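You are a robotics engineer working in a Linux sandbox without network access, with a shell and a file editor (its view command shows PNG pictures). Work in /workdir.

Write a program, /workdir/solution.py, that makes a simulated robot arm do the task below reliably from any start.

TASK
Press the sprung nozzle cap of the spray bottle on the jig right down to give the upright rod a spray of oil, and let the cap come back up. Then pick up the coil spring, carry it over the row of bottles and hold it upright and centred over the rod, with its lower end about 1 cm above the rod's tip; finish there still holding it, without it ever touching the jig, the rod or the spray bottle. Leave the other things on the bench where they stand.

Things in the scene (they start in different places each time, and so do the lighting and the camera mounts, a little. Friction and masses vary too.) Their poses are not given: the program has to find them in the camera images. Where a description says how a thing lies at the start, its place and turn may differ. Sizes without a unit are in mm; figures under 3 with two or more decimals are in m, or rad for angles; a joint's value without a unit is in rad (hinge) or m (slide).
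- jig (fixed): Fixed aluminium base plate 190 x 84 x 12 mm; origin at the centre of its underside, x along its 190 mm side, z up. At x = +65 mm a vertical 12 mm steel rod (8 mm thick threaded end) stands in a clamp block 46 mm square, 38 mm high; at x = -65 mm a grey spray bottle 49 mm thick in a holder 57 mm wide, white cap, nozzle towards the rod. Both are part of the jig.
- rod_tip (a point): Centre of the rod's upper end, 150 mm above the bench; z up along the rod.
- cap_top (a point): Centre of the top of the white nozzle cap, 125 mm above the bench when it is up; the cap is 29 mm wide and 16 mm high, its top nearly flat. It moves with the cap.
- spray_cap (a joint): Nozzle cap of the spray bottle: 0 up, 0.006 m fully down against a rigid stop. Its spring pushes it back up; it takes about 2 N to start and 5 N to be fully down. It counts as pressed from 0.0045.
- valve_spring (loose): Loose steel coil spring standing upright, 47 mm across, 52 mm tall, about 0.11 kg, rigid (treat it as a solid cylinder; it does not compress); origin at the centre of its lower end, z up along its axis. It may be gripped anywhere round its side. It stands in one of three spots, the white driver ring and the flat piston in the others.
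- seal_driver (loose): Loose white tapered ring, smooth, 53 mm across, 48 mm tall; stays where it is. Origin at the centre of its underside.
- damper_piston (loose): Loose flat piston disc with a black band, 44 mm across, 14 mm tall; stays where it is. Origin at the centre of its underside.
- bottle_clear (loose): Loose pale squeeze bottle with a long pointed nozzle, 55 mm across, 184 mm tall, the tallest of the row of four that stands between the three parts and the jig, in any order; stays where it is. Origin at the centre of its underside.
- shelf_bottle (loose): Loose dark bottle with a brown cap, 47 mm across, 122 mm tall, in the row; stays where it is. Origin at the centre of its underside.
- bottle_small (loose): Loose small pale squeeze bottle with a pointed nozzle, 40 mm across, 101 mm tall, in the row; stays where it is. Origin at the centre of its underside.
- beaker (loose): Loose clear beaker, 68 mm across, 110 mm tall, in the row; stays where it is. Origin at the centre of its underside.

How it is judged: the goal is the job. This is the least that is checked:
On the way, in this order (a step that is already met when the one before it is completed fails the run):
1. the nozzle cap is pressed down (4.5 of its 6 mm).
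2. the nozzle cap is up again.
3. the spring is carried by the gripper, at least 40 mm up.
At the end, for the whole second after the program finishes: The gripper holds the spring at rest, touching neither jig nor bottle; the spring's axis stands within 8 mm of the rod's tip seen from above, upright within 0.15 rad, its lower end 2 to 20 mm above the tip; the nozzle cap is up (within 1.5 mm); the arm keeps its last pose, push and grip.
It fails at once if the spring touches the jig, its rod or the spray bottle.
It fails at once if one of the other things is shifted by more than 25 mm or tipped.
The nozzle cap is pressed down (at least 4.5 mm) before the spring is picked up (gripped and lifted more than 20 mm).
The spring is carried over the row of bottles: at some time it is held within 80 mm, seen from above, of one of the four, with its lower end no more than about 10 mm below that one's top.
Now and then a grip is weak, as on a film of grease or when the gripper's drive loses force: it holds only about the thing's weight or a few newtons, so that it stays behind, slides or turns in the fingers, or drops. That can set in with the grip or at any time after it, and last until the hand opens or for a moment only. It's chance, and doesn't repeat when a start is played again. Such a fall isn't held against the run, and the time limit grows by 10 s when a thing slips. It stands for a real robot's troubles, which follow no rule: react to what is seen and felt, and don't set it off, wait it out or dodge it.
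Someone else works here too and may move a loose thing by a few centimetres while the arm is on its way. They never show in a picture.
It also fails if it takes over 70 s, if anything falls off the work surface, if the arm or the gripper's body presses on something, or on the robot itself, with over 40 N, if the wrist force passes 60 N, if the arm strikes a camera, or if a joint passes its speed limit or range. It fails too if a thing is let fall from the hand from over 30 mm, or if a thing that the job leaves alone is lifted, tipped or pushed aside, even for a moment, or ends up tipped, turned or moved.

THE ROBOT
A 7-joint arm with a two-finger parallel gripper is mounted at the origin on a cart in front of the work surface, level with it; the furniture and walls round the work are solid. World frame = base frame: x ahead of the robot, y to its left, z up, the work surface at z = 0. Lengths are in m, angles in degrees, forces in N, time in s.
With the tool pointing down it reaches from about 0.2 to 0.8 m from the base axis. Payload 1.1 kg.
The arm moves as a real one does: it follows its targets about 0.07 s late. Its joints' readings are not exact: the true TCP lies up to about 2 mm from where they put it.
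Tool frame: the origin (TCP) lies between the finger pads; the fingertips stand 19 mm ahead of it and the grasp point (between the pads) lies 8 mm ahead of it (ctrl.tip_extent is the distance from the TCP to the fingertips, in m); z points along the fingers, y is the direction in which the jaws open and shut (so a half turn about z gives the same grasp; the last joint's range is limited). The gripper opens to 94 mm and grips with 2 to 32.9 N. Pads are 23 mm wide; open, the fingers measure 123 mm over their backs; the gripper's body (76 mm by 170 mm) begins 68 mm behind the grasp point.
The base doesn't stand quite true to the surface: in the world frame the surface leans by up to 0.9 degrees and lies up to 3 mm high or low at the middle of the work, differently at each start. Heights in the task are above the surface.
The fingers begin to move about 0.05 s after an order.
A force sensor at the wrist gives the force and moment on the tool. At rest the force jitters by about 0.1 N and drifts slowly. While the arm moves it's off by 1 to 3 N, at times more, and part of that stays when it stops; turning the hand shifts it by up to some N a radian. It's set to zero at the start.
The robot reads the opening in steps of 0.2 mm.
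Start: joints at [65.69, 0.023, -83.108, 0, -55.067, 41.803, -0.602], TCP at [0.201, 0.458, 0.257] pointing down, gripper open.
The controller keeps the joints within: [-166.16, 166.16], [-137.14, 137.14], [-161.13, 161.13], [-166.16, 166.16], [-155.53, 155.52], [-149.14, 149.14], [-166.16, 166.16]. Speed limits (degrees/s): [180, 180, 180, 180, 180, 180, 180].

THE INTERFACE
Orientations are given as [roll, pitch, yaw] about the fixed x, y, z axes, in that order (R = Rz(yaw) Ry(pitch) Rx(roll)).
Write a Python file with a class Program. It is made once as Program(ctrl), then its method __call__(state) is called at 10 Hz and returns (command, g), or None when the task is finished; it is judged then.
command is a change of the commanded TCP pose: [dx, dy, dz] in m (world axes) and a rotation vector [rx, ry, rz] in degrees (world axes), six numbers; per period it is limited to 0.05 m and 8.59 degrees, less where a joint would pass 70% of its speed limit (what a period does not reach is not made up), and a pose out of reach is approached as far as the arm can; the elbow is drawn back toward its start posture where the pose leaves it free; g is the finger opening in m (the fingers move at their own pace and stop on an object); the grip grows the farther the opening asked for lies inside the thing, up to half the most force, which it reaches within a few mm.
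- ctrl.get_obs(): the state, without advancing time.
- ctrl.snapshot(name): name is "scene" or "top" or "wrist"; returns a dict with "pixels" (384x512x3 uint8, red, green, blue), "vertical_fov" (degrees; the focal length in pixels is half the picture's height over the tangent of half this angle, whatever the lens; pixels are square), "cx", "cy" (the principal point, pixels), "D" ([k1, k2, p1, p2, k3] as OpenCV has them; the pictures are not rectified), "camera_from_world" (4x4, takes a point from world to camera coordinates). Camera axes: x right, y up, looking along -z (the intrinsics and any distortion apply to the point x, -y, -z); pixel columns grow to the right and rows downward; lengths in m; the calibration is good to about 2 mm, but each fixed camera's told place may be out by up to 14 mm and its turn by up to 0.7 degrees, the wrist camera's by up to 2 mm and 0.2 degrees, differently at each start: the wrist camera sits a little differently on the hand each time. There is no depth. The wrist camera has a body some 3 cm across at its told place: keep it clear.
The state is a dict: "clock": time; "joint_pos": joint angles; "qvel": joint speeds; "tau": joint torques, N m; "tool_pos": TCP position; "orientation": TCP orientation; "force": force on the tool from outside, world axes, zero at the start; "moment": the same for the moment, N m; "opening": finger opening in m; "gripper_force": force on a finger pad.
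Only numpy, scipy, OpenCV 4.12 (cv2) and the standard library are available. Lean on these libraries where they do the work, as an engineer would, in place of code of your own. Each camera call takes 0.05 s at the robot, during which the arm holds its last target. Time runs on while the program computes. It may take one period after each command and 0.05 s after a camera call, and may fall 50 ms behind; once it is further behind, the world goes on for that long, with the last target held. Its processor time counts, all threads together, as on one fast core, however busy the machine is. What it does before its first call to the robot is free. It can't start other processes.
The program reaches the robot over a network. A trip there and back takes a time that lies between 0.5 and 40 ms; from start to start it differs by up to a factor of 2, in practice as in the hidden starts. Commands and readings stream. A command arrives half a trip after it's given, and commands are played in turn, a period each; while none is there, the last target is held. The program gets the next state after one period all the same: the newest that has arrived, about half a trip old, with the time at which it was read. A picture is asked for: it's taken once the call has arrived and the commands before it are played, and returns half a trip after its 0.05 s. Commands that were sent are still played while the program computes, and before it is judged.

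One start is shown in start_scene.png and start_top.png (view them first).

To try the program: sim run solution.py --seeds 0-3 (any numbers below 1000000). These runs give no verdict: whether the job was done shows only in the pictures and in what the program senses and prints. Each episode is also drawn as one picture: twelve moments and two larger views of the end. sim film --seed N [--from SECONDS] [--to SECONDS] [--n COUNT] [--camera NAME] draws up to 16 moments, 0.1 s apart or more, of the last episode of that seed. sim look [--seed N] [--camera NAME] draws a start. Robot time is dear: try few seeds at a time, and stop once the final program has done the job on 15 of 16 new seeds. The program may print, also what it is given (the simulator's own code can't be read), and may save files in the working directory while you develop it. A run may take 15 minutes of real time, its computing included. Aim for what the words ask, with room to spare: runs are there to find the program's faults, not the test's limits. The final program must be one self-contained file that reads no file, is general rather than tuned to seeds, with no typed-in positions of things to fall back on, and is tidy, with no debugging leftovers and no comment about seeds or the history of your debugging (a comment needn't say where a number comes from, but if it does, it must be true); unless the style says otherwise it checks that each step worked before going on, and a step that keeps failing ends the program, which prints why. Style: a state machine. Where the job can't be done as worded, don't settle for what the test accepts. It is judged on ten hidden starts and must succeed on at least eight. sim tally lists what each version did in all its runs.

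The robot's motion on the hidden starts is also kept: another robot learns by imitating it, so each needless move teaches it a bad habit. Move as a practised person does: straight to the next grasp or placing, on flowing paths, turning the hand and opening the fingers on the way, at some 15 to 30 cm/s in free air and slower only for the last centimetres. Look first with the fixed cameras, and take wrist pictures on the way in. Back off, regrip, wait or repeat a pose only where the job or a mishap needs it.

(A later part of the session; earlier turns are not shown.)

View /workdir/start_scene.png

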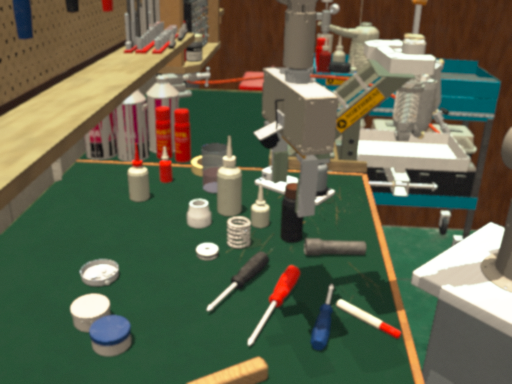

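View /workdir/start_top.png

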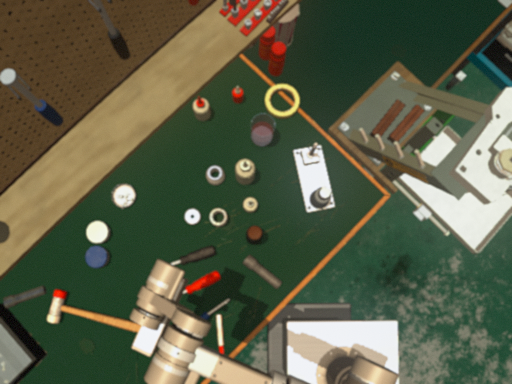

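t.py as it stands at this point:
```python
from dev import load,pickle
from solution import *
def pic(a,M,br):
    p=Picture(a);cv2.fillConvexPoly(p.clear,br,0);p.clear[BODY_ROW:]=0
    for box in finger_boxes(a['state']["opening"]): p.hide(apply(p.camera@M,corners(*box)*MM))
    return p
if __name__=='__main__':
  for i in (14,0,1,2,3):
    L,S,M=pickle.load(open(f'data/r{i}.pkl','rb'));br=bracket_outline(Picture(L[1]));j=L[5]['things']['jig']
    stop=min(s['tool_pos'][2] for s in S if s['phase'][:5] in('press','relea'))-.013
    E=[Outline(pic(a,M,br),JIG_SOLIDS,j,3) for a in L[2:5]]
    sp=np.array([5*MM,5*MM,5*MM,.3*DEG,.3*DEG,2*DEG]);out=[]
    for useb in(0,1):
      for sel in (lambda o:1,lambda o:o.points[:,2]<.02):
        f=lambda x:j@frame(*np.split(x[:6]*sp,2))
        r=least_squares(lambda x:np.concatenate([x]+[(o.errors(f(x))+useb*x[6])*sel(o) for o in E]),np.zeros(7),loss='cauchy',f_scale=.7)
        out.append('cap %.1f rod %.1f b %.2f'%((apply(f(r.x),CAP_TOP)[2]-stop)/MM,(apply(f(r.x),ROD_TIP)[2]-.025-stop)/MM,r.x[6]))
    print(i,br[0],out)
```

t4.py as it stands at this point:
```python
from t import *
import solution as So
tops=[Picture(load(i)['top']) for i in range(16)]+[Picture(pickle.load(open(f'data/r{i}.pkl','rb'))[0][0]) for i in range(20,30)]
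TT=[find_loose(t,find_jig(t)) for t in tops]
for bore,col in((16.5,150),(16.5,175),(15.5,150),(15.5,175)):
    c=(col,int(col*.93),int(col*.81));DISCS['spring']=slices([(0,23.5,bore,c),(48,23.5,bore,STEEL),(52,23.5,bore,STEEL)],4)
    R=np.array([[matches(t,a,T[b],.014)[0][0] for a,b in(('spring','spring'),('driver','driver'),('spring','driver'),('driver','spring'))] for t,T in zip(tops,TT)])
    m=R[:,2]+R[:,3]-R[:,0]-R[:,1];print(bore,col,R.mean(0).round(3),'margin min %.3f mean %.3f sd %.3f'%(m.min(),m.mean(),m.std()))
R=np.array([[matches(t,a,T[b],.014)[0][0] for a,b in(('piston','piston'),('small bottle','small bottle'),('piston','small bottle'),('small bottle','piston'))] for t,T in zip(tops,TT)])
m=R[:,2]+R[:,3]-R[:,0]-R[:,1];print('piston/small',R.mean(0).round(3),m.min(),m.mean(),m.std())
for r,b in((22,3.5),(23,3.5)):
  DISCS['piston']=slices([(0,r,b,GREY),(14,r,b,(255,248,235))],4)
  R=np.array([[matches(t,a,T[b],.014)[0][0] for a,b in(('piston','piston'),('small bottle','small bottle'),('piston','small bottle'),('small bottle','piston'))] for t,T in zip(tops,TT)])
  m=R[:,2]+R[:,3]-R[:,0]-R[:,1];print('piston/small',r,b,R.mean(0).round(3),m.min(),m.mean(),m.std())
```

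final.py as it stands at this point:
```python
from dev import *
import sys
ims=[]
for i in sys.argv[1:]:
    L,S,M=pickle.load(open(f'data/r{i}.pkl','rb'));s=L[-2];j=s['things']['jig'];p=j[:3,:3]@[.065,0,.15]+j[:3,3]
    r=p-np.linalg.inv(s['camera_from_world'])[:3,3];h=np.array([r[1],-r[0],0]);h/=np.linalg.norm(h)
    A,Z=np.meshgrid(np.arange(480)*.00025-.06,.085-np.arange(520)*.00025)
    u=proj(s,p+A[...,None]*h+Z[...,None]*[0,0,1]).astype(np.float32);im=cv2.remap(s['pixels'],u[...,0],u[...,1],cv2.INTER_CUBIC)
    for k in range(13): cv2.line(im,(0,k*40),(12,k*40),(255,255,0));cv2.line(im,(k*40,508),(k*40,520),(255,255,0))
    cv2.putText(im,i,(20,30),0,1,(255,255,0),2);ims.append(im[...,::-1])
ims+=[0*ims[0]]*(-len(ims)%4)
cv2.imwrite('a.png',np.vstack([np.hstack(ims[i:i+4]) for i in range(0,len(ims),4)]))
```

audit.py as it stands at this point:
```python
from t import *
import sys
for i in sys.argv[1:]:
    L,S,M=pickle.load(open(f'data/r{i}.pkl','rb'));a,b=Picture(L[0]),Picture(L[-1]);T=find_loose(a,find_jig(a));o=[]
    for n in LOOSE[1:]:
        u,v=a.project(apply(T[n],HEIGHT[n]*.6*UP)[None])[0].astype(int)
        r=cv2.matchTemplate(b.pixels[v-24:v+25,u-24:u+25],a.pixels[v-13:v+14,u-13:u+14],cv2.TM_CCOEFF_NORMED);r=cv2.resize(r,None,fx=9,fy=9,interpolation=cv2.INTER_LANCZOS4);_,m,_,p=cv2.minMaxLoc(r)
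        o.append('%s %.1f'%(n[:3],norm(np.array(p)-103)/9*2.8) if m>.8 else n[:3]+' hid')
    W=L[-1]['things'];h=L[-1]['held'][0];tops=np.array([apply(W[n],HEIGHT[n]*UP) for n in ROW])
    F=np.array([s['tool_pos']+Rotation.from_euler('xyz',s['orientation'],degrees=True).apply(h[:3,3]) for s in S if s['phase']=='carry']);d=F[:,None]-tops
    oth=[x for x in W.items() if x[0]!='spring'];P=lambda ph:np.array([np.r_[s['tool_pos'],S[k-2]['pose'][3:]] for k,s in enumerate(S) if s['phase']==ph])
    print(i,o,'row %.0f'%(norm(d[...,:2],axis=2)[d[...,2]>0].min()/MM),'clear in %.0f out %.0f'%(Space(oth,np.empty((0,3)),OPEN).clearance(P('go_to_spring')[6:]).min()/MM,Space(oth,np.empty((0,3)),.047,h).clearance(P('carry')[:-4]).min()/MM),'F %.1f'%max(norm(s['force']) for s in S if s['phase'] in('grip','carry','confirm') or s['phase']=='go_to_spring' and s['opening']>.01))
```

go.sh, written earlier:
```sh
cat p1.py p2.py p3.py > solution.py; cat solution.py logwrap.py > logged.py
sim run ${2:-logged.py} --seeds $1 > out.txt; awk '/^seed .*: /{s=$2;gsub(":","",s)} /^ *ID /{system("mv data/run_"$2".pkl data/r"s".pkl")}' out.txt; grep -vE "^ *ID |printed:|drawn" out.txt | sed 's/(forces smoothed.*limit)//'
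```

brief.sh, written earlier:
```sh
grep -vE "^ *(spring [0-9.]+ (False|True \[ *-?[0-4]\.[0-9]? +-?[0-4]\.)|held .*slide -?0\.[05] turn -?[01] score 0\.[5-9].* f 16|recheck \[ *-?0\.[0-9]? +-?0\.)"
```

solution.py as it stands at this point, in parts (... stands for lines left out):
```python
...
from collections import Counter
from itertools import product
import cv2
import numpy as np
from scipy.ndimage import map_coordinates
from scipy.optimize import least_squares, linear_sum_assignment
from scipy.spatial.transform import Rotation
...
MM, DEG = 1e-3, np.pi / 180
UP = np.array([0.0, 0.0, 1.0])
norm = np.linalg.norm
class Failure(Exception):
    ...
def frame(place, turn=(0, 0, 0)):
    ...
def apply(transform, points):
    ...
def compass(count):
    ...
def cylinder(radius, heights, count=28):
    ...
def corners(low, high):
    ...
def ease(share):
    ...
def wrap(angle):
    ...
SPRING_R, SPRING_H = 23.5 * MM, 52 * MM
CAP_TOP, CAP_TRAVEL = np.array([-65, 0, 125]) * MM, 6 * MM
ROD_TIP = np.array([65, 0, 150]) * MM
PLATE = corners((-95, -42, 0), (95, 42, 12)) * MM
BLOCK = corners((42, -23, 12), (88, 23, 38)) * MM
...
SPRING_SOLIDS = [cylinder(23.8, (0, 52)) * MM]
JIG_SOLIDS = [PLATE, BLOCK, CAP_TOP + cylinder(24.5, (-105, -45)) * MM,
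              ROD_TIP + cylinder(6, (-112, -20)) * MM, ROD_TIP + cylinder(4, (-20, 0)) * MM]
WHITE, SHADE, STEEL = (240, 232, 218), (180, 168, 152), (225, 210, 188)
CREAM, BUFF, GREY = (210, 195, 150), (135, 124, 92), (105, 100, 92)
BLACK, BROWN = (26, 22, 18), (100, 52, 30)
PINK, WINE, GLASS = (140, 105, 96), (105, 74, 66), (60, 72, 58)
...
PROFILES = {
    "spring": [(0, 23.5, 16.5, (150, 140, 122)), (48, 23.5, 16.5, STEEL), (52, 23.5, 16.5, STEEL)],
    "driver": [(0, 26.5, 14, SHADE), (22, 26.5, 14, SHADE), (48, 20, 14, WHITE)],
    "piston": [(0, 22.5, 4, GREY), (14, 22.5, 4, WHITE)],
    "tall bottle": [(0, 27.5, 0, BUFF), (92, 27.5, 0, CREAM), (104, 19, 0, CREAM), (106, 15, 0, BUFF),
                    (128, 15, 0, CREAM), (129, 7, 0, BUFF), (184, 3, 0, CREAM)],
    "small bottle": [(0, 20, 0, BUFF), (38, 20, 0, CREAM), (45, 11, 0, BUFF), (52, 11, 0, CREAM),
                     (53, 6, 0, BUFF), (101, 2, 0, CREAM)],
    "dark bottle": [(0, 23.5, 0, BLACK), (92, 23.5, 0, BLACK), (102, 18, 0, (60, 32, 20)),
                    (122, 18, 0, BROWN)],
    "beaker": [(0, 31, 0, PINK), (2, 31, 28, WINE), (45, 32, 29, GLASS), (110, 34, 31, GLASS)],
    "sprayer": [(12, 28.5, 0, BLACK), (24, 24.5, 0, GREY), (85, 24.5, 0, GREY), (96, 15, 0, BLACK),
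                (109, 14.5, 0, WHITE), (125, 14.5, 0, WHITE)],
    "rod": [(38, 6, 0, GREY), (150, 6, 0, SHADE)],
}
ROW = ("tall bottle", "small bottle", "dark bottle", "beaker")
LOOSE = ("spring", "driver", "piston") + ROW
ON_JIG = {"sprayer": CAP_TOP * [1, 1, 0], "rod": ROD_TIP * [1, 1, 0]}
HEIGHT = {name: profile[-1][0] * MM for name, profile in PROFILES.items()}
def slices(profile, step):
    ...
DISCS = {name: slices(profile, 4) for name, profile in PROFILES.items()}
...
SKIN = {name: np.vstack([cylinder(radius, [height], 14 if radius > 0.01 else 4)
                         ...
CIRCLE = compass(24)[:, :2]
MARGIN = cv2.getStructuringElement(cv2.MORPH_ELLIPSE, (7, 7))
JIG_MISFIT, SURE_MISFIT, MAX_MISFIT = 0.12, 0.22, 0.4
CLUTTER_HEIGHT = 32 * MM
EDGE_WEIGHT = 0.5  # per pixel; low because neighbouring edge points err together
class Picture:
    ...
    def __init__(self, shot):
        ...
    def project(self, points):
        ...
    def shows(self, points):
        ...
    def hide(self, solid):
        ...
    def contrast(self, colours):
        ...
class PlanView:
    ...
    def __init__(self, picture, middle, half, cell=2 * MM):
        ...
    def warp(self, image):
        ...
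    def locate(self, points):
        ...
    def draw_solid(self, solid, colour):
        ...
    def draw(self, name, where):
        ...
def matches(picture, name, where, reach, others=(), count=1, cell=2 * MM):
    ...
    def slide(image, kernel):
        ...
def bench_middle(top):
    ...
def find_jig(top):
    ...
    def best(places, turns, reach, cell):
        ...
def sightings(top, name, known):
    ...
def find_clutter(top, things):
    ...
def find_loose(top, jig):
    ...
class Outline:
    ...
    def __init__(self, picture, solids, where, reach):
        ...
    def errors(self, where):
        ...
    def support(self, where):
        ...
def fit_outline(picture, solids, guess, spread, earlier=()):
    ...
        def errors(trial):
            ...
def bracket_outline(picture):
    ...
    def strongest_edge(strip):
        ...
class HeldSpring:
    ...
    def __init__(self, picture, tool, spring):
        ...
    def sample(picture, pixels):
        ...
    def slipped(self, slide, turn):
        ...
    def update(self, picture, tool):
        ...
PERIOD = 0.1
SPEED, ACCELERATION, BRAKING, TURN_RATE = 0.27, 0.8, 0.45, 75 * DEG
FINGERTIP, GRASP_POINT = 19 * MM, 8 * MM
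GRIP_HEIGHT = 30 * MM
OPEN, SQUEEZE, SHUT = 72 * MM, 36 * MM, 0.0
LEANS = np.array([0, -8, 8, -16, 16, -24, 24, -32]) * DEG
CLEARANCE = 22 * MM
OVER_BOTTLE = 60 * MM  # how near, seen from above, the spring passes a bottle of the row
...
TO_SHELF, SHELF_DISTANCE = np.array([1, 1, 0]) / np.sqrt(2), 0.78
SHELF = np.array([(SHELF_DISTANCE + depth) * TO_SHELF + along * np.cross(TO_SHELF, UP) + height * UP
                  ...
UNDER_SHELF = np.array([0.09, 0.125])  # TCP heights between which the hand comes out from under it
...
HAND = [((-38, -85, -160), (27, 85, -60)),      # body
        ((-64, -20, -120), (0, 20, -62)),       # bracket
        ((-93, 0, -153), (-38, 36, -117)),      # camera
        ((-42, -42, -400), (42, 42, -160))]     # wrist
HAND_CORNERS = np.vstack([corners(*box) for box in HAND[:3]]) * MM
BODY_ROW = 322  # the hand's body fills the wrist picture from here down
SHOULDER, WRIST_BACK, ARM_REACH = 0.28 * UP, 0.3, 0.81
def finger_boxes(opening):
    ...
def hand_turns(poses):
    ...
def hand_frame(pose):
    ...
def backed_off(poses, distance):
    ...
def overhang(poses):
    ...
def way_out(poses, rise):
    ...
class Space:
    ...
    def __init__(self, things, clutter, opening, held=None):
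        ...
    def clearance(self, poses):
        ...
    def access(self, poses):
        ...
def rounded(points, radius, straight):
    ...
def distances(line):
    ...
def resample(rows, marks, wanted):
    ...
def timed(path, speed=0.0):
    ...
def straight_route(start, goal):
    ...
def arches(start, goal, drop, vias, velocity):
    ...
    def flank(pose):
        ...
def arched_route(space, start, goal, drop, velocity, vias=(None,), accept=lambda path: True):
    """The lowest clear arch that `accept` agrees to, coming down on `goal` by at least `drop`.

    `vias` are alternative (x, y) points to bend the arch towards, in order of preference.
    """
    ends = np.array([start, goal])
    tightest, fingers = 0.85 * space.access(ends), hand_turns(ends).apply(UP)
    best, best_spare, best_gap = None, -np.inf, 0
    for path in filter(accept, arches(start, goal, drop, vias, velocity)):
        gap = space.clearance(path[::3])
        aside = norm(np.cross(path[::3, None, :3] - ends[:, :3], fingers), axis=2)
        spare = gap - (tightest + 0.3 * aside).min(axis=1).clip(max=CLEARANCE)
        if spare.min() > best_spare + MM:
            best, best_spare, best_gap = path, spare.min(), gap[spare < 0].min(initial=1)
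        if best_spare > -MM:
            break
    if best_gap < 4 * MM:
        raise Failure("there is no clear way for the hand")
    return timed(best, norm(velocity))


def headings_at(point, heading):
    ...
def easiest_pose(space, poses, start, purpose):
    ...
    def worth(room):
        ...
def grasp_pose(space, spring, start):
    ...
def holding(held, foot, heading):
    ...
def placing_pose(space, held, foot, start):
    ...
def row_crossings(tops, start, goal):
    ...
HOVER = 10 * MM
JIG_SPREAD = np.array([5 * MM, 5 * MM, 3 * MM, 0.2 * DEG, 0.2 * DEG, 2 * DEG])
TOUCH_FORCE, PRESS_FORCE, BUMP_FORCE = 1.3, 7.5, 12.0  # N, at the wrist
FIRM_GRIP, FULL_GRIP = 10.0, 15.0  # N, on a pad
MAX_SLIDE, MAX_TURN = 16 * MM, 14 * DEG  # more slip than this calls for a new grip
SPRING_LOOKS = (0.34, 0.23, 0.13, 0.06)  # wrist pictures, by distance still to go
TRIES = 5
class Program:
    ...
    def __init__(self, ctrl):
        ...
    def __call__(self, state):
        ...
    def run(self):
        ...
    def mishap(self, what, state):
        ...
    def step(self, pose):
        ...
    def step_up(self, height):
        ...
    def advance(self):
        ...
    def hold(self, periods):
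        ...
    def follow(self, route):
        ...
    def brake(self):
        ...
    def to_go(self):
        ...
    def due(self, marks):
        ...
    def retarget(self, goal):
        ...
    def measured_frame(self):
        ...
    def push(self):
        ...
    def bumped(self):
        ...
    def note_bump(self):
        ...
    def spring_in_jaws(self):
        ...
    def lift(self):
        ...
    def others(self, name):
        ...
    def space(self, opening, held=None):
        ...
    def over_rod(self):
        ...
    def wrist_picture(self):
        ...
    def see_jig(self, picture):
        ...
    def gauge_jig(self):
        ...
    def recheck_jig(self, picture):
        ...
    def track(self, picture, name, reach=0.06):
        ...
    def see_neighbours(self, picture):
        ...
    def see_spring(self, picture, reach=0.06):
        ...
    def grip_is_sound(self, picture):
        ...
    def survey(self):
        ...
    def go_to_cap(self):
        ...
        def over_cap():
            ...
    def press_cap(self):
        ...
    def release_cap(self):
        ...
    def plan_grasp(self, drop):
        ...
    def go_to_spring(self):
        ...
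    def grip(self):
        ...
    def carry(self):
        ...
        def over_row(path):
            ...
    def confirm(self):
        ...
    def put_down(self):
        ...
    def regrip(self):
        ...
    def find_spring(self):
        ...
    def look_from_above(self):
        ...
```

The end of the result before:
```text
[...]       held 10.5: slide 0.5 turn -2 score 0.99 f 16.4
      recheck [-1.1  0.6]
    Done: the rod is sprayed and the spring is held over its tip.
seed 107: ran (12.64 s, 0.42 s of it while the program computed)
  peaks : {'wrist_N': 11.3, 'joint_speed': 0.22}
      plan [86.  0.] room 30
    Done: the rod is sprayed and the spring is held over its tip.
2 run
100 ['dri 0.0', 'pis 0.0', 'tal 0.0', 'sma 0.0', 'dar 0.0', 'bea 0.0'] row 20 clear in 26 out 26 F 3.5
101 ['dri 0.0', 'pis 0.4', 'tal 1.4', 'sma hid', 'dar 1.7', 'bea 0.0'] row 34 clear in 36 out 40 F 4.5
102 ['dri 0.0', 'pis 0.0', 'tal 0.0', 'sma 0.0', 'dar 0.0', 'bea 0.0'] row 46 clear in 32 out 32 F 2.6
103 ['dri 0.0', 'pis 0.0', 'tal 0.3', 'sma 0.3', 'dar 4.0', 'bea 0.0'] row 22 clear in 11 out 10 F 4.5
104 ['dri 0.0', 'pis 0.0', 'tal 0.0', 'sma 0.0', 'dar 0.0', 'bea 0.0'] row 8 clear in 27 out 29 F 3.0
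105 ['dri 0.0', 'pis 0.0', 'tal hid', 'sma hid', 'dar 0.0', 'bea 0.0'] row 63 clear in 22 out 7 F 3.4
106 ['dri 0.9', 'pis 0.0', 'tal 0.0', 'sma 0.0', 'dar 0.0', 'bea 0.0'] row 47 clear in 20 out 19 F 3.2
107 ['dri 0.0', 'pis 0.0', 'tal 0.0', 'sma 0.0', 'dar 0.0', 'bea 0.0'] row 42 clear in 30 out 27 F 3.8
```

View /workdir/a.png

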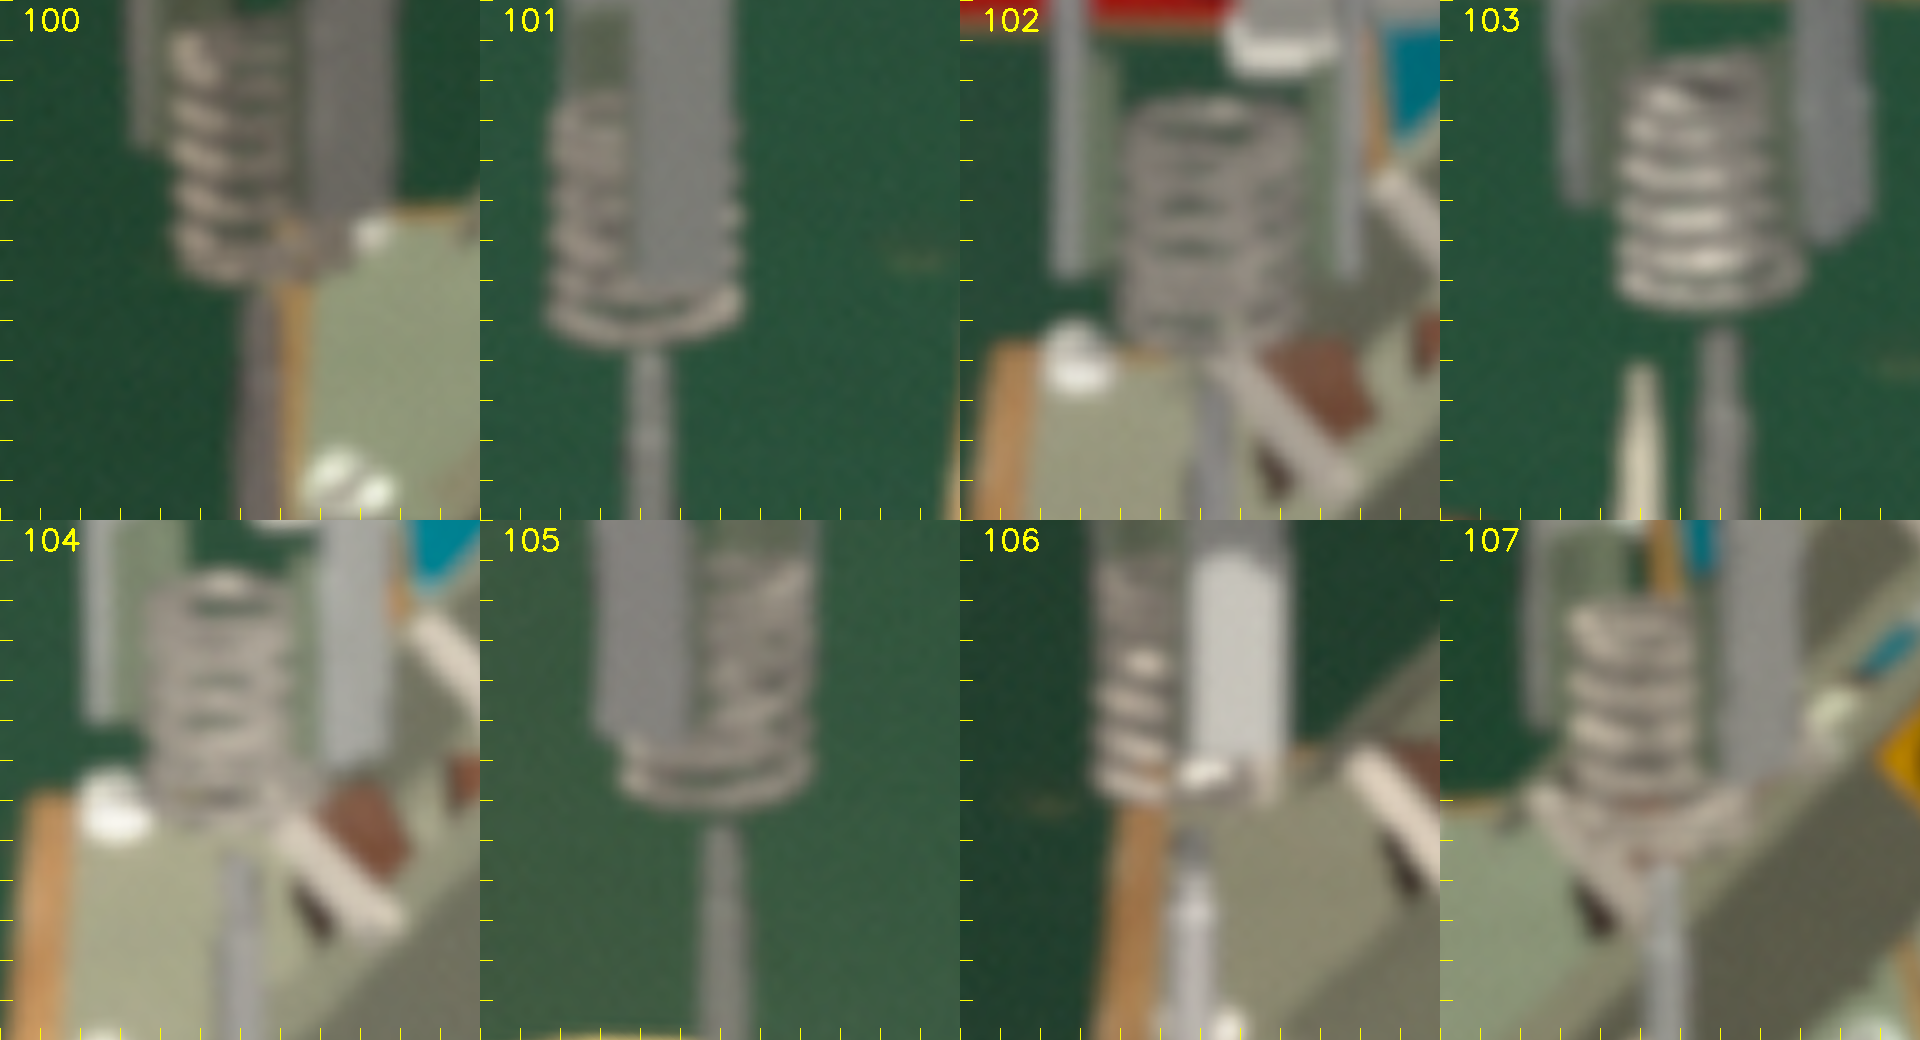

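```bash
cd /workdir; cat > t4.py <<'E'
from t import *
E=np.empty((0,3))
for i in(105,103):
  L,S,M=pickle.load(open(f'data/r{i}.pkl','rb'));W=L[-1]['things'];h=L[-1]['held'][0]
  for ph in('go_to_spring','carry'):
    P=np.array([np.r_[s['tool_pos'],S[k-2]['pose'][3:]] for k,s in enumerate(S) if s['phase']==ph]);C=np.array([s['pose'] for s in S if s['phase']==ph])
    for n in W:
      if n!='spring':
        sp=Space([(n,W[n])],E,.047,h) if ph=='carry' else Space([(n,W[n])],E,OPEN);c=sp.clearance(P)
        if c.min()<.02 or n=='dark bottle': print(i,ph,n,W[n][:2,3].round(3),(c/MM).round().astype(int),P[c.argmin()].round(3),'cmd %.0f'%(sp.clearance(C).min()/MM))
  print(W['spring'][:3,3])
cv2.imwrite('a.png',cv2.resize(np.hstack([L[k]['pixels'][110:250,220:360,::-1] for k in(0,-1)]),None,fx=5,fy=5))
E
python3 t4.py
```

View /workdir/a.png

```text
105 go_to_spring dark bottle [0.418 0.221] [40 40 40 40 40 40 40 40 40 40 40 35 31 40 40 40 40] [0.529 0.401 0.121 0.51  0.   ] cmd 34
105 carry driver [0.587 0.416] [ 7  7  7  8 10  9  8 14 23 24 21 23 30 40 40 40 40 40 40 40 40 40 40 40 40 40 39] [0.532 0.406 0.043 0.459 0.   ] cmd 6
105 carry dark bottle [0.418 0.221] [40 40 40 40 40 40 40 40 38 24 21 23 30 40 40 40 40 40 40 40 40 40 40 40 40 40 39] [ 0.531  0.403  0.16   0.459 -0.   ] cmd 21
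[0.5321 0.404  0.0036]
103 go_to_spring tall bottle [0.59 0.24] [40 40 40 40 40 40 40 40 40 40 40 40 40 40 40 40 40 40 40 40 40 40 40 40 40 38 28 23 17] [ 0.487  0.27   0.042 -1.223 -0.14 ] cmd 11
103 go_to_spring small bottle [0.453 0.21 ] [40 40 40 40 40 40 40 40 40 40 40 40 40 40 40 40 40 40 40 40 40 37 35 35 34 34 25 13 11] [ 0.487  0.27   0.042 -1.223 -0.14 ] cmd 7
103 go_to_spring dark bottle [0.673 0.24 ] [40 40 40 40 40 40 40 40 40 40 40 40 40 40 40 40 40 40 40 40 40 40 40 40 40 40 40 40 40] [0.559 0.103 0.137 1.157 0.   ] cmd 40
103 go_to_spring beaker [0.42 0.34] [40 40 40 40 40 40 40 40 40 40 40 40 40 40 40 40 40 40 40 40 40 40 40 40 37 32 23 17 18] [ 0.487  0.273  0.053 -1.223 -0.14 ] cmd 20
103 go_to_spring jig [0.618 0.123] [17 19 22 29 33 35 36 36 37 37 38 40 40 40 40 40 40 40 40 40 40 40 40 40 40 40 40 40 40] [0.559 0.103 0.137 1.157 0.   ] cmd 20
103 carry tall bottle [0.59 0.24] [12 12 12 12 12 15 16 21 34 39 40 40 40 40 40 40 40 40 40 40 40 40 40 40 40 40] [ 0.489  0.267  0.035 -1.223 -0.14 ] cmd 13
103 carry small bottle [0.453 0.21 ] [10 10 10 10 10 10 10 21 34 38 40 40 40 40 40 40 40 40 40 40 40 40 40 40 40 40] [ 0.489  0.266  0.055 -1.223 -0.14 ] cmd 11
103 carry dark bottle [0.673 0.24 ] [40 40 40 40 40 40 40 40 40 40 40 40 40 40 40 40 40 40 40 40 40 40 40 40 40 40] [ 0.489  0.267  0.035 -1.223 -0.14 ] cmd 40
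[ 0.4876  0.2673 -0.0036]
```

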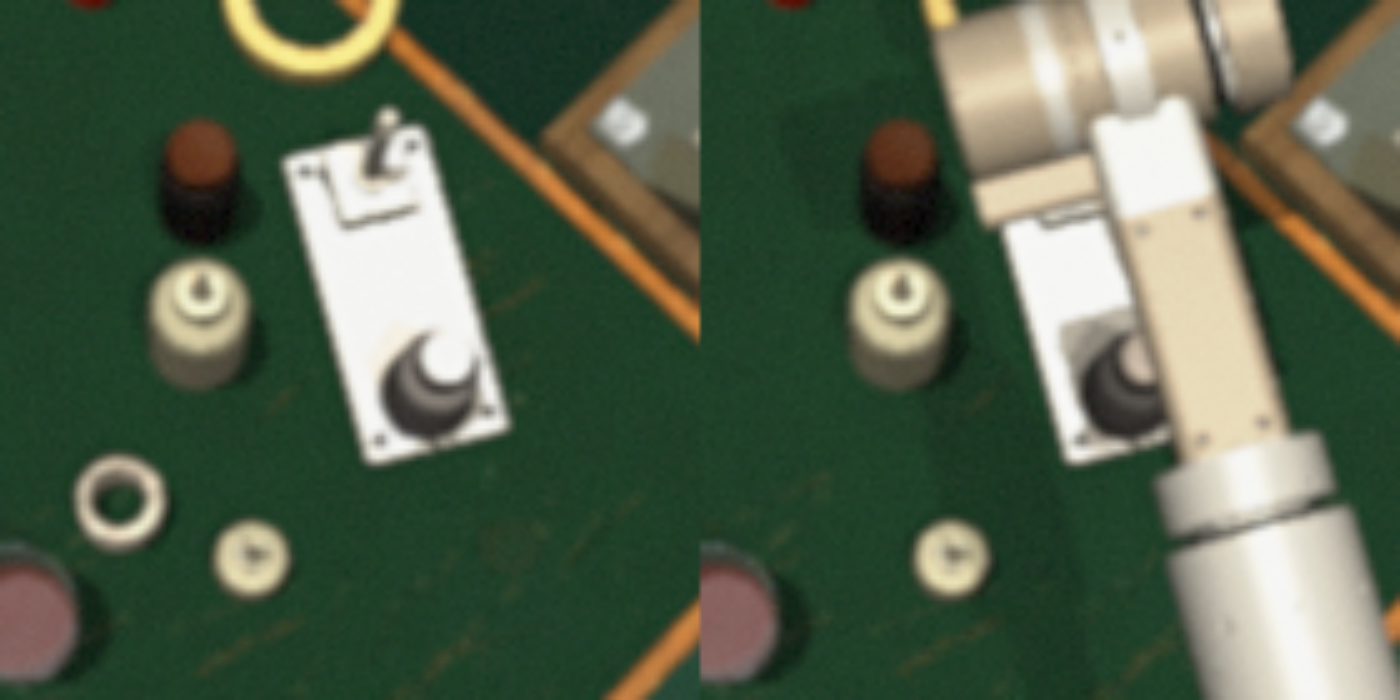

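```bash
cd /workdir; bash go.sh 300-307 | bash brief.sh | grep -v "stop err"; md5sum solution.py; python3 final.py $(seq 300 307); python3 audit.py $(seq 300 307)
```

View /workdir/a.png

```text
seed 300: ran (11.82 s, 0.19 s of it while the program computed)
  peaks : {'wrist_N': 11.59, 'joint_speed': 0.38}; upsets: ['valve_spring was moved 15 mm at 5.6 s']
      plan [156.   8.] room 22
      spring 5.8 True [-15.9  -3.6  -0.4]
      plan [148.   0.] room 21
      recheck [-0.2  3.1]
    Done: the rod is sprayed and the spring is held over its tip.
seed 301: ran (11.07 s, 0.24 s of it while the program computed)
  peaks : {'wrist_N': 10.94, 'joint_speed': 0.19}; upsets: ['valve_spring was moved 23 mm at 1.1 s']
      plan [86.  0.] room 25
      spring 4.5 True [16.7 16.3  0.1]
      plan [96.  0.] room 20
      recheck [-0.4 -1.1]
    Done: the rod is sprayed and the spring is held over its tip.
seed 302: ran (13.17 s, 0.38 s of it while the program computed)
  peaks : {'wrist_N': 10.09, 'joint_speed': 0.49}; upsets: ['valve_spring was moved 35 mm at 6.1 s']
      plan [-4.  0.] room 22
      spring 6.4 True [-35.5  16.   -0.2]
      plan [26. -8.] room 20
      recheck [-1.2 -0. ]
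    Done: the rod is sprayed and the spring is held over its tip.
seed 303: ran (12.95 s, 0.21 s of it while the program computed)
  peaks : {'wrist_N': 11.45, 'joint_speed': 0.21}
      plan [56.  0.] room 21
      recheck [ 0.8 -1.6]
    Done: the rod is sprayed and the spring is held over its tip.
seed 304: ran (11.27 s, 0.27 s of it while the program computed)
  peaks : {'wrist_N': 10.47, 'joint_speed': 0.24}
      plan [66.  0.] room 20
      moved tall bottle [-8.  0.]
    Done: the rod is sprayed and the spring is held over its tip.
seed 305: ran (11.14 s, 0.42 s of it while the program computed)
  peaks : {'wrist_N': 10.91, 'joint_speed': 0.23}; upsets: ['valve_spring was moved 32 mm at 1.3 s']
      plan [106.   8.] room 16
      spring 5.3 True [-15.4  30.2   0. ]
      plan [102.   0.] room 26
    Done: the rod is sprayed and the spring is held over its tip.
seed 306: ran (12.82 s, 0.21 s of it while the program computed)
  peaks : {'wrist_N': 10.75, 'joint_speed': 0.46}; upsets: ['valve_spring was moved 31 mm at 5.7 s']
      plan [56. -8.] room 23
      spring 6.1 True [-15.8 -25.8   0.2]
      plan [-11.   0.] room 21
      recheck [-1.2 -0.5]
    Done: the rod is sprayed and the spring is held over its tip.
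seed 307: ran (11.32 s, 0.31 s of it while the program computed)
  peaks : {'wrist_N': 10.36, 'joint_speed': 0.18}
      plan [76.  0.] room 24
      moved tall bottle [-10.   3.]
      moved piston [-7.  3.]
    Done: the rod is sprayed and the spring is held over its tip.
8 run
bdfa3a3213fac82f43aff94fc633ed0e  solution.py
300 ['dri 0.0', 'pis 0.0', 'tal 0.0', 'sma 0.4', 'dar 0.0', 'bea 0.0'] row 36 clear in 23 out 21 F 2.9
301 ['dri 0.0', 'pis 0.0', 'tal 0.0', 'sma 0.0', 'dar 0.0', 'bea 0.0'] row 34 clear in 35 out 40 F 4.0
302 ['dri 0.0', 'pis 0.0', 'tal 0.0', 'sma 0.0', 'dar 0.0', 'bea 0.0'] row 3 clear in 19 out 4 F 3.6
303 ['dri 0.0', 'pis 0.0', 'tal 0.0', 'sma 0.0', 'dar 0.0', 'bea 0.0'] row 49 clear in 40 out 36 F 2.8
304 ['dri 0.0', 'pis 0.0', 'tal 1.9', 'sma hid', 'dar hid', 'bea hid'] row 57 clear in 21 out 21 F 3.2
305 ['dri 0.0', 'pis 0.0', 'tal 0.0', 'sma 0.0', 'dar 0.0', 'bea 0.0'] row 19 clear in 32 out 29 F 4.2
306 ['dri 0.0', 'pis 0.0', 'tal 0.0', 'sma 0.0', 'dar 0.3', 'bea 0.0'] row 22 clear in 20 out 14 F 3.4
307 ['dri 0.3', 'pis 0.4', 'tal 0.4', 'sma 0.9', 'dar 0.7', 'bea 0.0'] row 42 clear in 33 out 26 F 4.4
```

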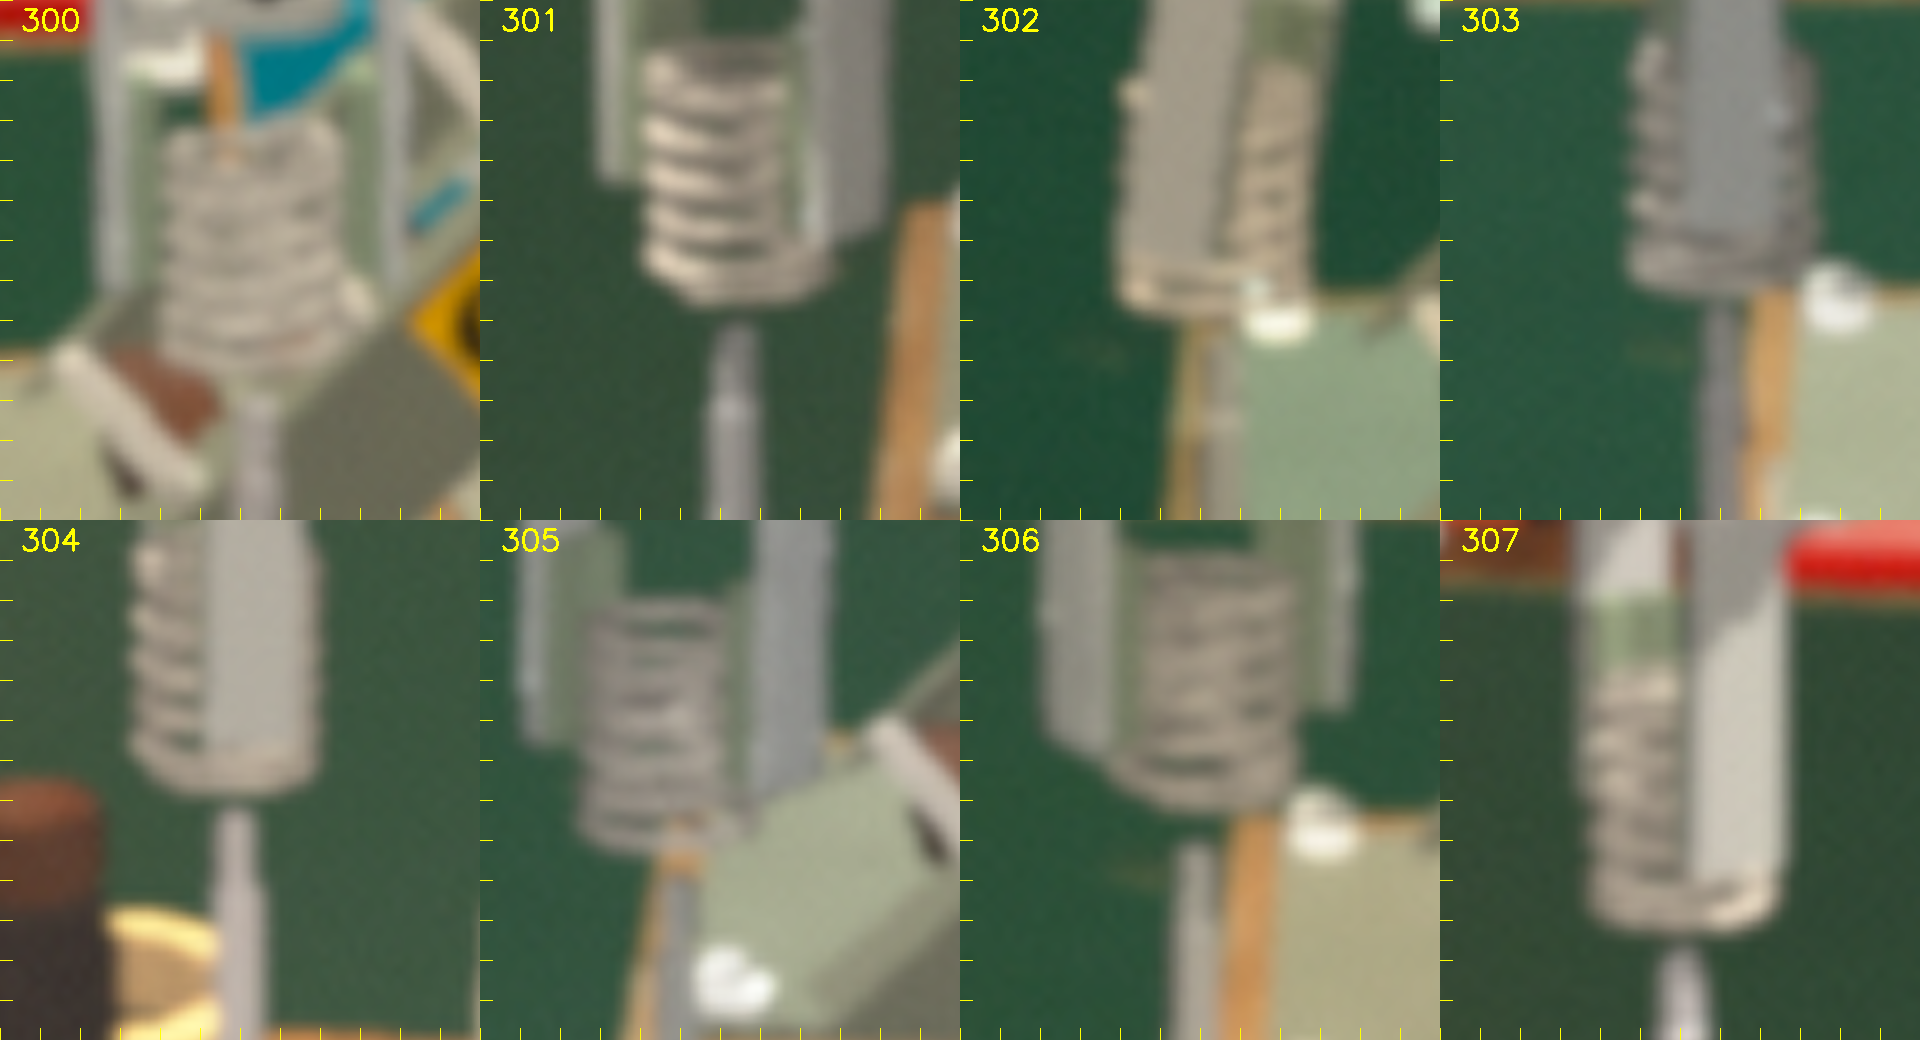

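```bash
cd /workdir; bash go.sh 308-315 | bash brief.sh | grep -v "stop err"; md5sum solution.py; python3 final.py $(seq 308 315); python3 audit.py $(seq 308 315)
```

View /workdir/a.png

```text
seed 308: ran (12.33 s, 0.2 s of it while the program computed)
  peaks : {'wrist_N': 10.89, 'joint_speed': 0.2}; upsets: ['valve_spring was moved 21 mm at 3.3 s']
      plan [66.  0.] room 23
      spring 6.0 True [  7.3 -18.8   0.1]
      plan [76.  8.] room 11
    Done: the rod is sprayed and the spring is held over its tip.
seed 309: ran (11.18 s, 0.17 s of it while the program computed)
  peaks : {'wrist_N': 10.8, 'joint_speed': 0.23}
      plan [116.   0.] room 16
      recheck [-1.2 -0.1]
    Done: the rod is sprayed and the spring is held over its tip.
seed 310: ran (11.73 s, 0.23 s of it while the program computed)
  peaks : {'wrist_N': 10.8, 'joint_speed': 0.23}
      plan [56.  0.] room 17
    Done: the rod is sprayed and the spring is held over its tip.
seed 311: ran (11.26 s, 0.23 s of it while the program computed)
  peaks : {'wrist_N': 10.61, 'joint_speed': 0.18}
      plan [86.  0.] room 29
    Done: the rod is sprayed and the spring is held over its tip.
seed 312: ran (11.73 s, 0.24 s of it while the program computed)
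  peaks : {'wrist_N': 10.1, 'joint_speed': 0.24}; upsets: ['valve_spring was moved 31 mm at 5.2 s']
      plan [47.  0.] room 25
      moved tall bottle [-10.   3.]
      spring 5.6 True [-31.3   4.1  -0.1]
      plan [28.  0.] room 21
      recheck [-0.8 -1.8]
    Done: the rod is sprayed and the spring is held over its tip.
seed 313: ran (11.12 s, 0.37 s of it while the program computed)
  peaks : {'wrist_N': 10.27, 'joint_speed': 0.2}; upsets: ['valve_spring was moved 16 mm at 1.5 s']
      plan [66.  0.] room 26
      spring 4.9 True [-12.3 -10.2  -0. ]
      plan [66.  0.] room 20
    Done: the rod is sprayed and the spring is held over its tip.
seed 314: ran (11.72 s, 0.5 s of it while the program computed)
  peaks : {'wrist_N': 10.55, 'joint_speed': 0.2}; upsets: ['valve_spring was moved 18 mm at 2.7 s']
      plan [66.  0.] room 25
      spring 5.1 True [ 0.9 20.6  0. ]
      plan [66.  0.] room 40
    Done: the rod is sprayed and the spring is held over its tip.
seed 315: ran (12.29 s, 0.27 s of it while the program computed)
  peaks : {'wrist_N': 10.6, 'joint_speed': 0.2}
      plan [66.  0.] room 24
      recheck [ 0.5 -1.5]
    Done: the rod is sprayed and the spring is held over its tip.
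8 run
bdfa3a3213fac82f43aff94fc633ed0e  solution.py
308 ['dri 0.0', 'pis 0.0', 'tal 0.0', 'sma 0.0', 'dar 0.3', 'bea 0.0'] row 13 clear in 15 out 10 F 2.8
309 ['dri 0.0', 'pis 0.0', 'tal 0.0', 'sma 0.0', 'dar 0.3', 'bea 0.0'] row 21 clear in 25 out 23 F 4.4
310 ['dri 0.0', 'pis 0.7', 'tal 0.3', 'sma hid', 'dar 2.7', 'bea 0.0'] row 46 clear in 21 out 15 F 4.2
311 ['dri 1.3', 'pis 0.7', 'tal 0.0', 'sma hid', 'dar hid', 'bea 0.0'] row 4 clear in 28 out 25 F 3.3
312 ['dri 0.0', 'pis 0.0', 'tal 0.0', 'sma 0.4', 'dar 0.0', 'bea 0.0'] row 8 clear in 21 out 1 F 2.8
313 ['dri 0.0', 'pis 0.0', 'tal 0.0', 'sma 0.9', 'dar 0.0', 'bea hid'] row 58 clear in 24 out 21 F 3.2
314 ['dri 0.0', 'pis 0.0', 'tal 0.0', 'sma 0.0', 'dar 0.0', 'bea hid'] row 12 clear in 22 out 38 F 4.0
315 ['dri 0.0', 'pis 0.0', 'tal 1.6', 'sma 0.0', 'dar 0.0', 'bea 0.0'] row 9 clear in 22 out 17 F 4.2
```

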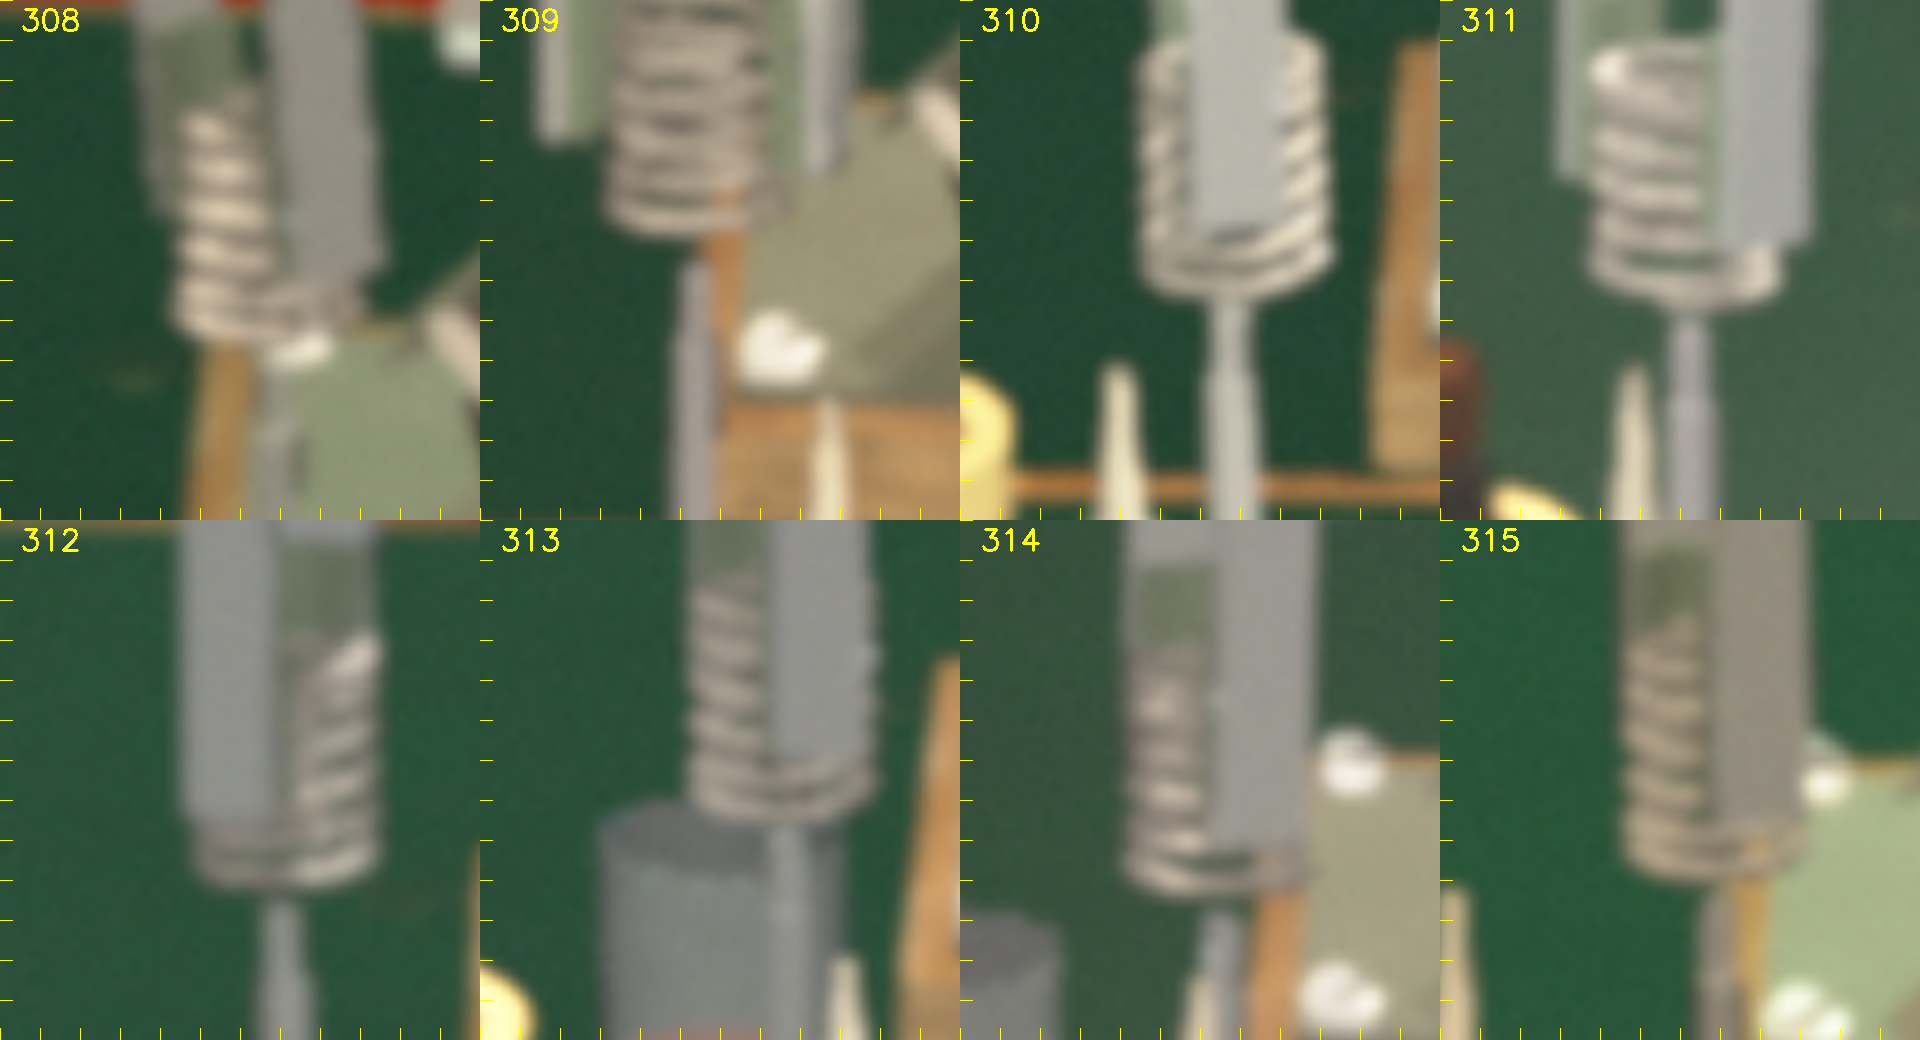

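```bash
cd /workdir; sed -i 's/for i in(105,103)/for i in(312,302,310)/; s/c.min()<.02 or n==.dark bottle./c.min()<.012 or (i,n)==(310,"dark bottle")/' t4.py; python3 t4.py
sed -i 's/gap\[spare < 0\]/gap[spare < -MM]/' p2.py; cp solution.py prev.py; cat p1.py p2.py p3.py > solution.py; diff prev.py solution.py
sim run solution.py --seeds 312,316
python3 - <<'E'
import re,collections
s=open('solution.py').read();c=collections.Counter(re.findall(r'\w+',s))
print('unused',[n for n in set(re.findall(r'def (\w+)',s)+re.findall(r'\b[A-Z][A-Z_]{2,}\b',s)) if c[n]<2 and 'cv2.'+n not in s], re.findall(r'seed|pickle|open\(',s))
E
mkdir -p dev; mv p1.py p2.py p3.py prev.py t.py t2.py t3.py t4.py probe.py fly.py mont.py logwrap.py logged.py inject.py injected.py ed.py show.py final.py audit.py wide.py plantest.py dev.py *.sh *.txt a.png b.png m_*.png data looks dev/; ls; sim tally
```

```text
312 carry driver [0.462 0.358] [ 5  5  5  4  1  2  3 10 21 40 40 40 40 40 40 40 40 40 40 40 40 40 40 40 40 40] [0.512 0.369 0.041 0.492 0.   ] cmd 5
[ 0.5155  0.3692 -0.0006]
302 carry driver [0.453 0.428] [11 11 11  9  8  7  4  9 21 32 30 35 40 40 40 40 40 40 40 40 40 40 40 40 40 40 40 40 40 40 40] [ 0.487  0.47   0.056  0.453 -0.14 ] cmd 8
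[ 0.4926  0.4749 -0.0008]
310 go_to_spring dark bottle [0.335 0.117] [40 40 40 40 40 40 40 40 40 40 40 40 32 23 21 32 40 40 40 40] [0.515 0.434 0.131 0.991 0.   ] cmd 24
310 carry dark bottle [0.335 0.117] [40 40 40 40 40 40 30 20 22 22 23 37 40 40 40 40 40 40 40 40 40 40 40 40 40 40 40 40 40] [ 0.513  0.434  0.136  0.982 -0.   ] cmd 21
[ 0.5241  0.4413 -0.0014]
595c595
<             best, best_spare, best_gap = path, spare.min(), gap[spare < 0].min(initial=1)
---
>             best, best_spare, best_gap = path, spare.min(), gap[spare < -MM].min(initial=1)
seed 312: ran (11.71 s, 0.33 s of it while the program computed)
  peaks (forces smoothed over 0.04 s; joint_speed as a share of its limit): {'wrist_N': 10.1, 'joint_speed': 0.24}; upsets: ['valve_spring was moved 31 mm at 5.3 s']
  printed:
    Done: the rod is sprayed and the spring is held over its tip.
seed 316: ran (11.58 s, 0.28 s of it while the program computed)
  peaks (forces smoothed over 0.04 s; joint_speed as a share of its limit): {'wrist_N': 11.3, 'joint_speed': 0.22}; upsets: ['valve_spring was moved 19 mm at 5.8 s']
  printed:
    Done: the rod is sprayed and the spring is held over its tip.
seed 312 drawn, picture: /workdir/pics/film_72_312.png
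seed 316 drawn, picture: /workdir/pics/film_72_316.png
2 run
unused ['__call__'] []
dev
pics
solution.py
start_scene.png
start_top.png
versions 1-2: 18 runs
version 3, logged.py: 1 runs, on seeds 14; peak wrist force 12 N, highest fall 0 mm, largest shift of a thing to be left alone 0 mm
version 4, logged.py: 4 runs, on seeds 0-3; peak wrist force 11 N, highest fall 0 mm, largest shift of a thing to be left alone 0 mm
version 5, logged.py: 6 runs, on seeds 3,5-6,10,12-13; peak wrist force 11 N, highest fall 0 mm, largest shift of a thing to be left alone 0 mm
version 6, logged.py: 10 runs, on seeds 20-29; peak wrist force 11 N, highest fall 0 mm, largest shift of a thing to be left alone 0 mm
version 7, injected.py: 1 runs, on seeds 28; peak wrist force 10 N, highest fall 0 mm, largest shift of a thing to be left alone 0 mm
version 8, injected.py: 1 runs, on seeds 25; peak wrist force 11 N, highest fall 0 mm, largest shift of a thing to be left alone 0 mm
version 9, injected.py: 1 runs, on seeds 26; peak wrist force 10 N, highest fall 62 mm, largest shift of a thing to be left alone 4 mm
version 10, injected.py: 1 runs, on seeds 27; peak wrist force 10 N, highest fall 132 mm, largest shift of a thing to be left alone 0 mm
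version 11, injected.py: 1 runs, on seeds 7; peak wrist force 10 N, highest fall 0 mm, largest shift of a thing to be left alone 0 mm
version 12, logged.py: 8 runs, on seeds 100-107; peak wrist force 63 N, highest fall 0 mm, largest shift of a thing to be left alone 0 mm
version 13, logged.py: 18 runs, on seeds 102,107,300-315; peak wrist force 12 N, highest fall 0 mm, largest shift of a thing to be left alone 0 mm
version 14, solution.py as it stands: 2 runs, on seeds 312,316; peak wrist force 11 N, highest fall 0 mm, largest shift of a thing to be left alone 0 mm
```

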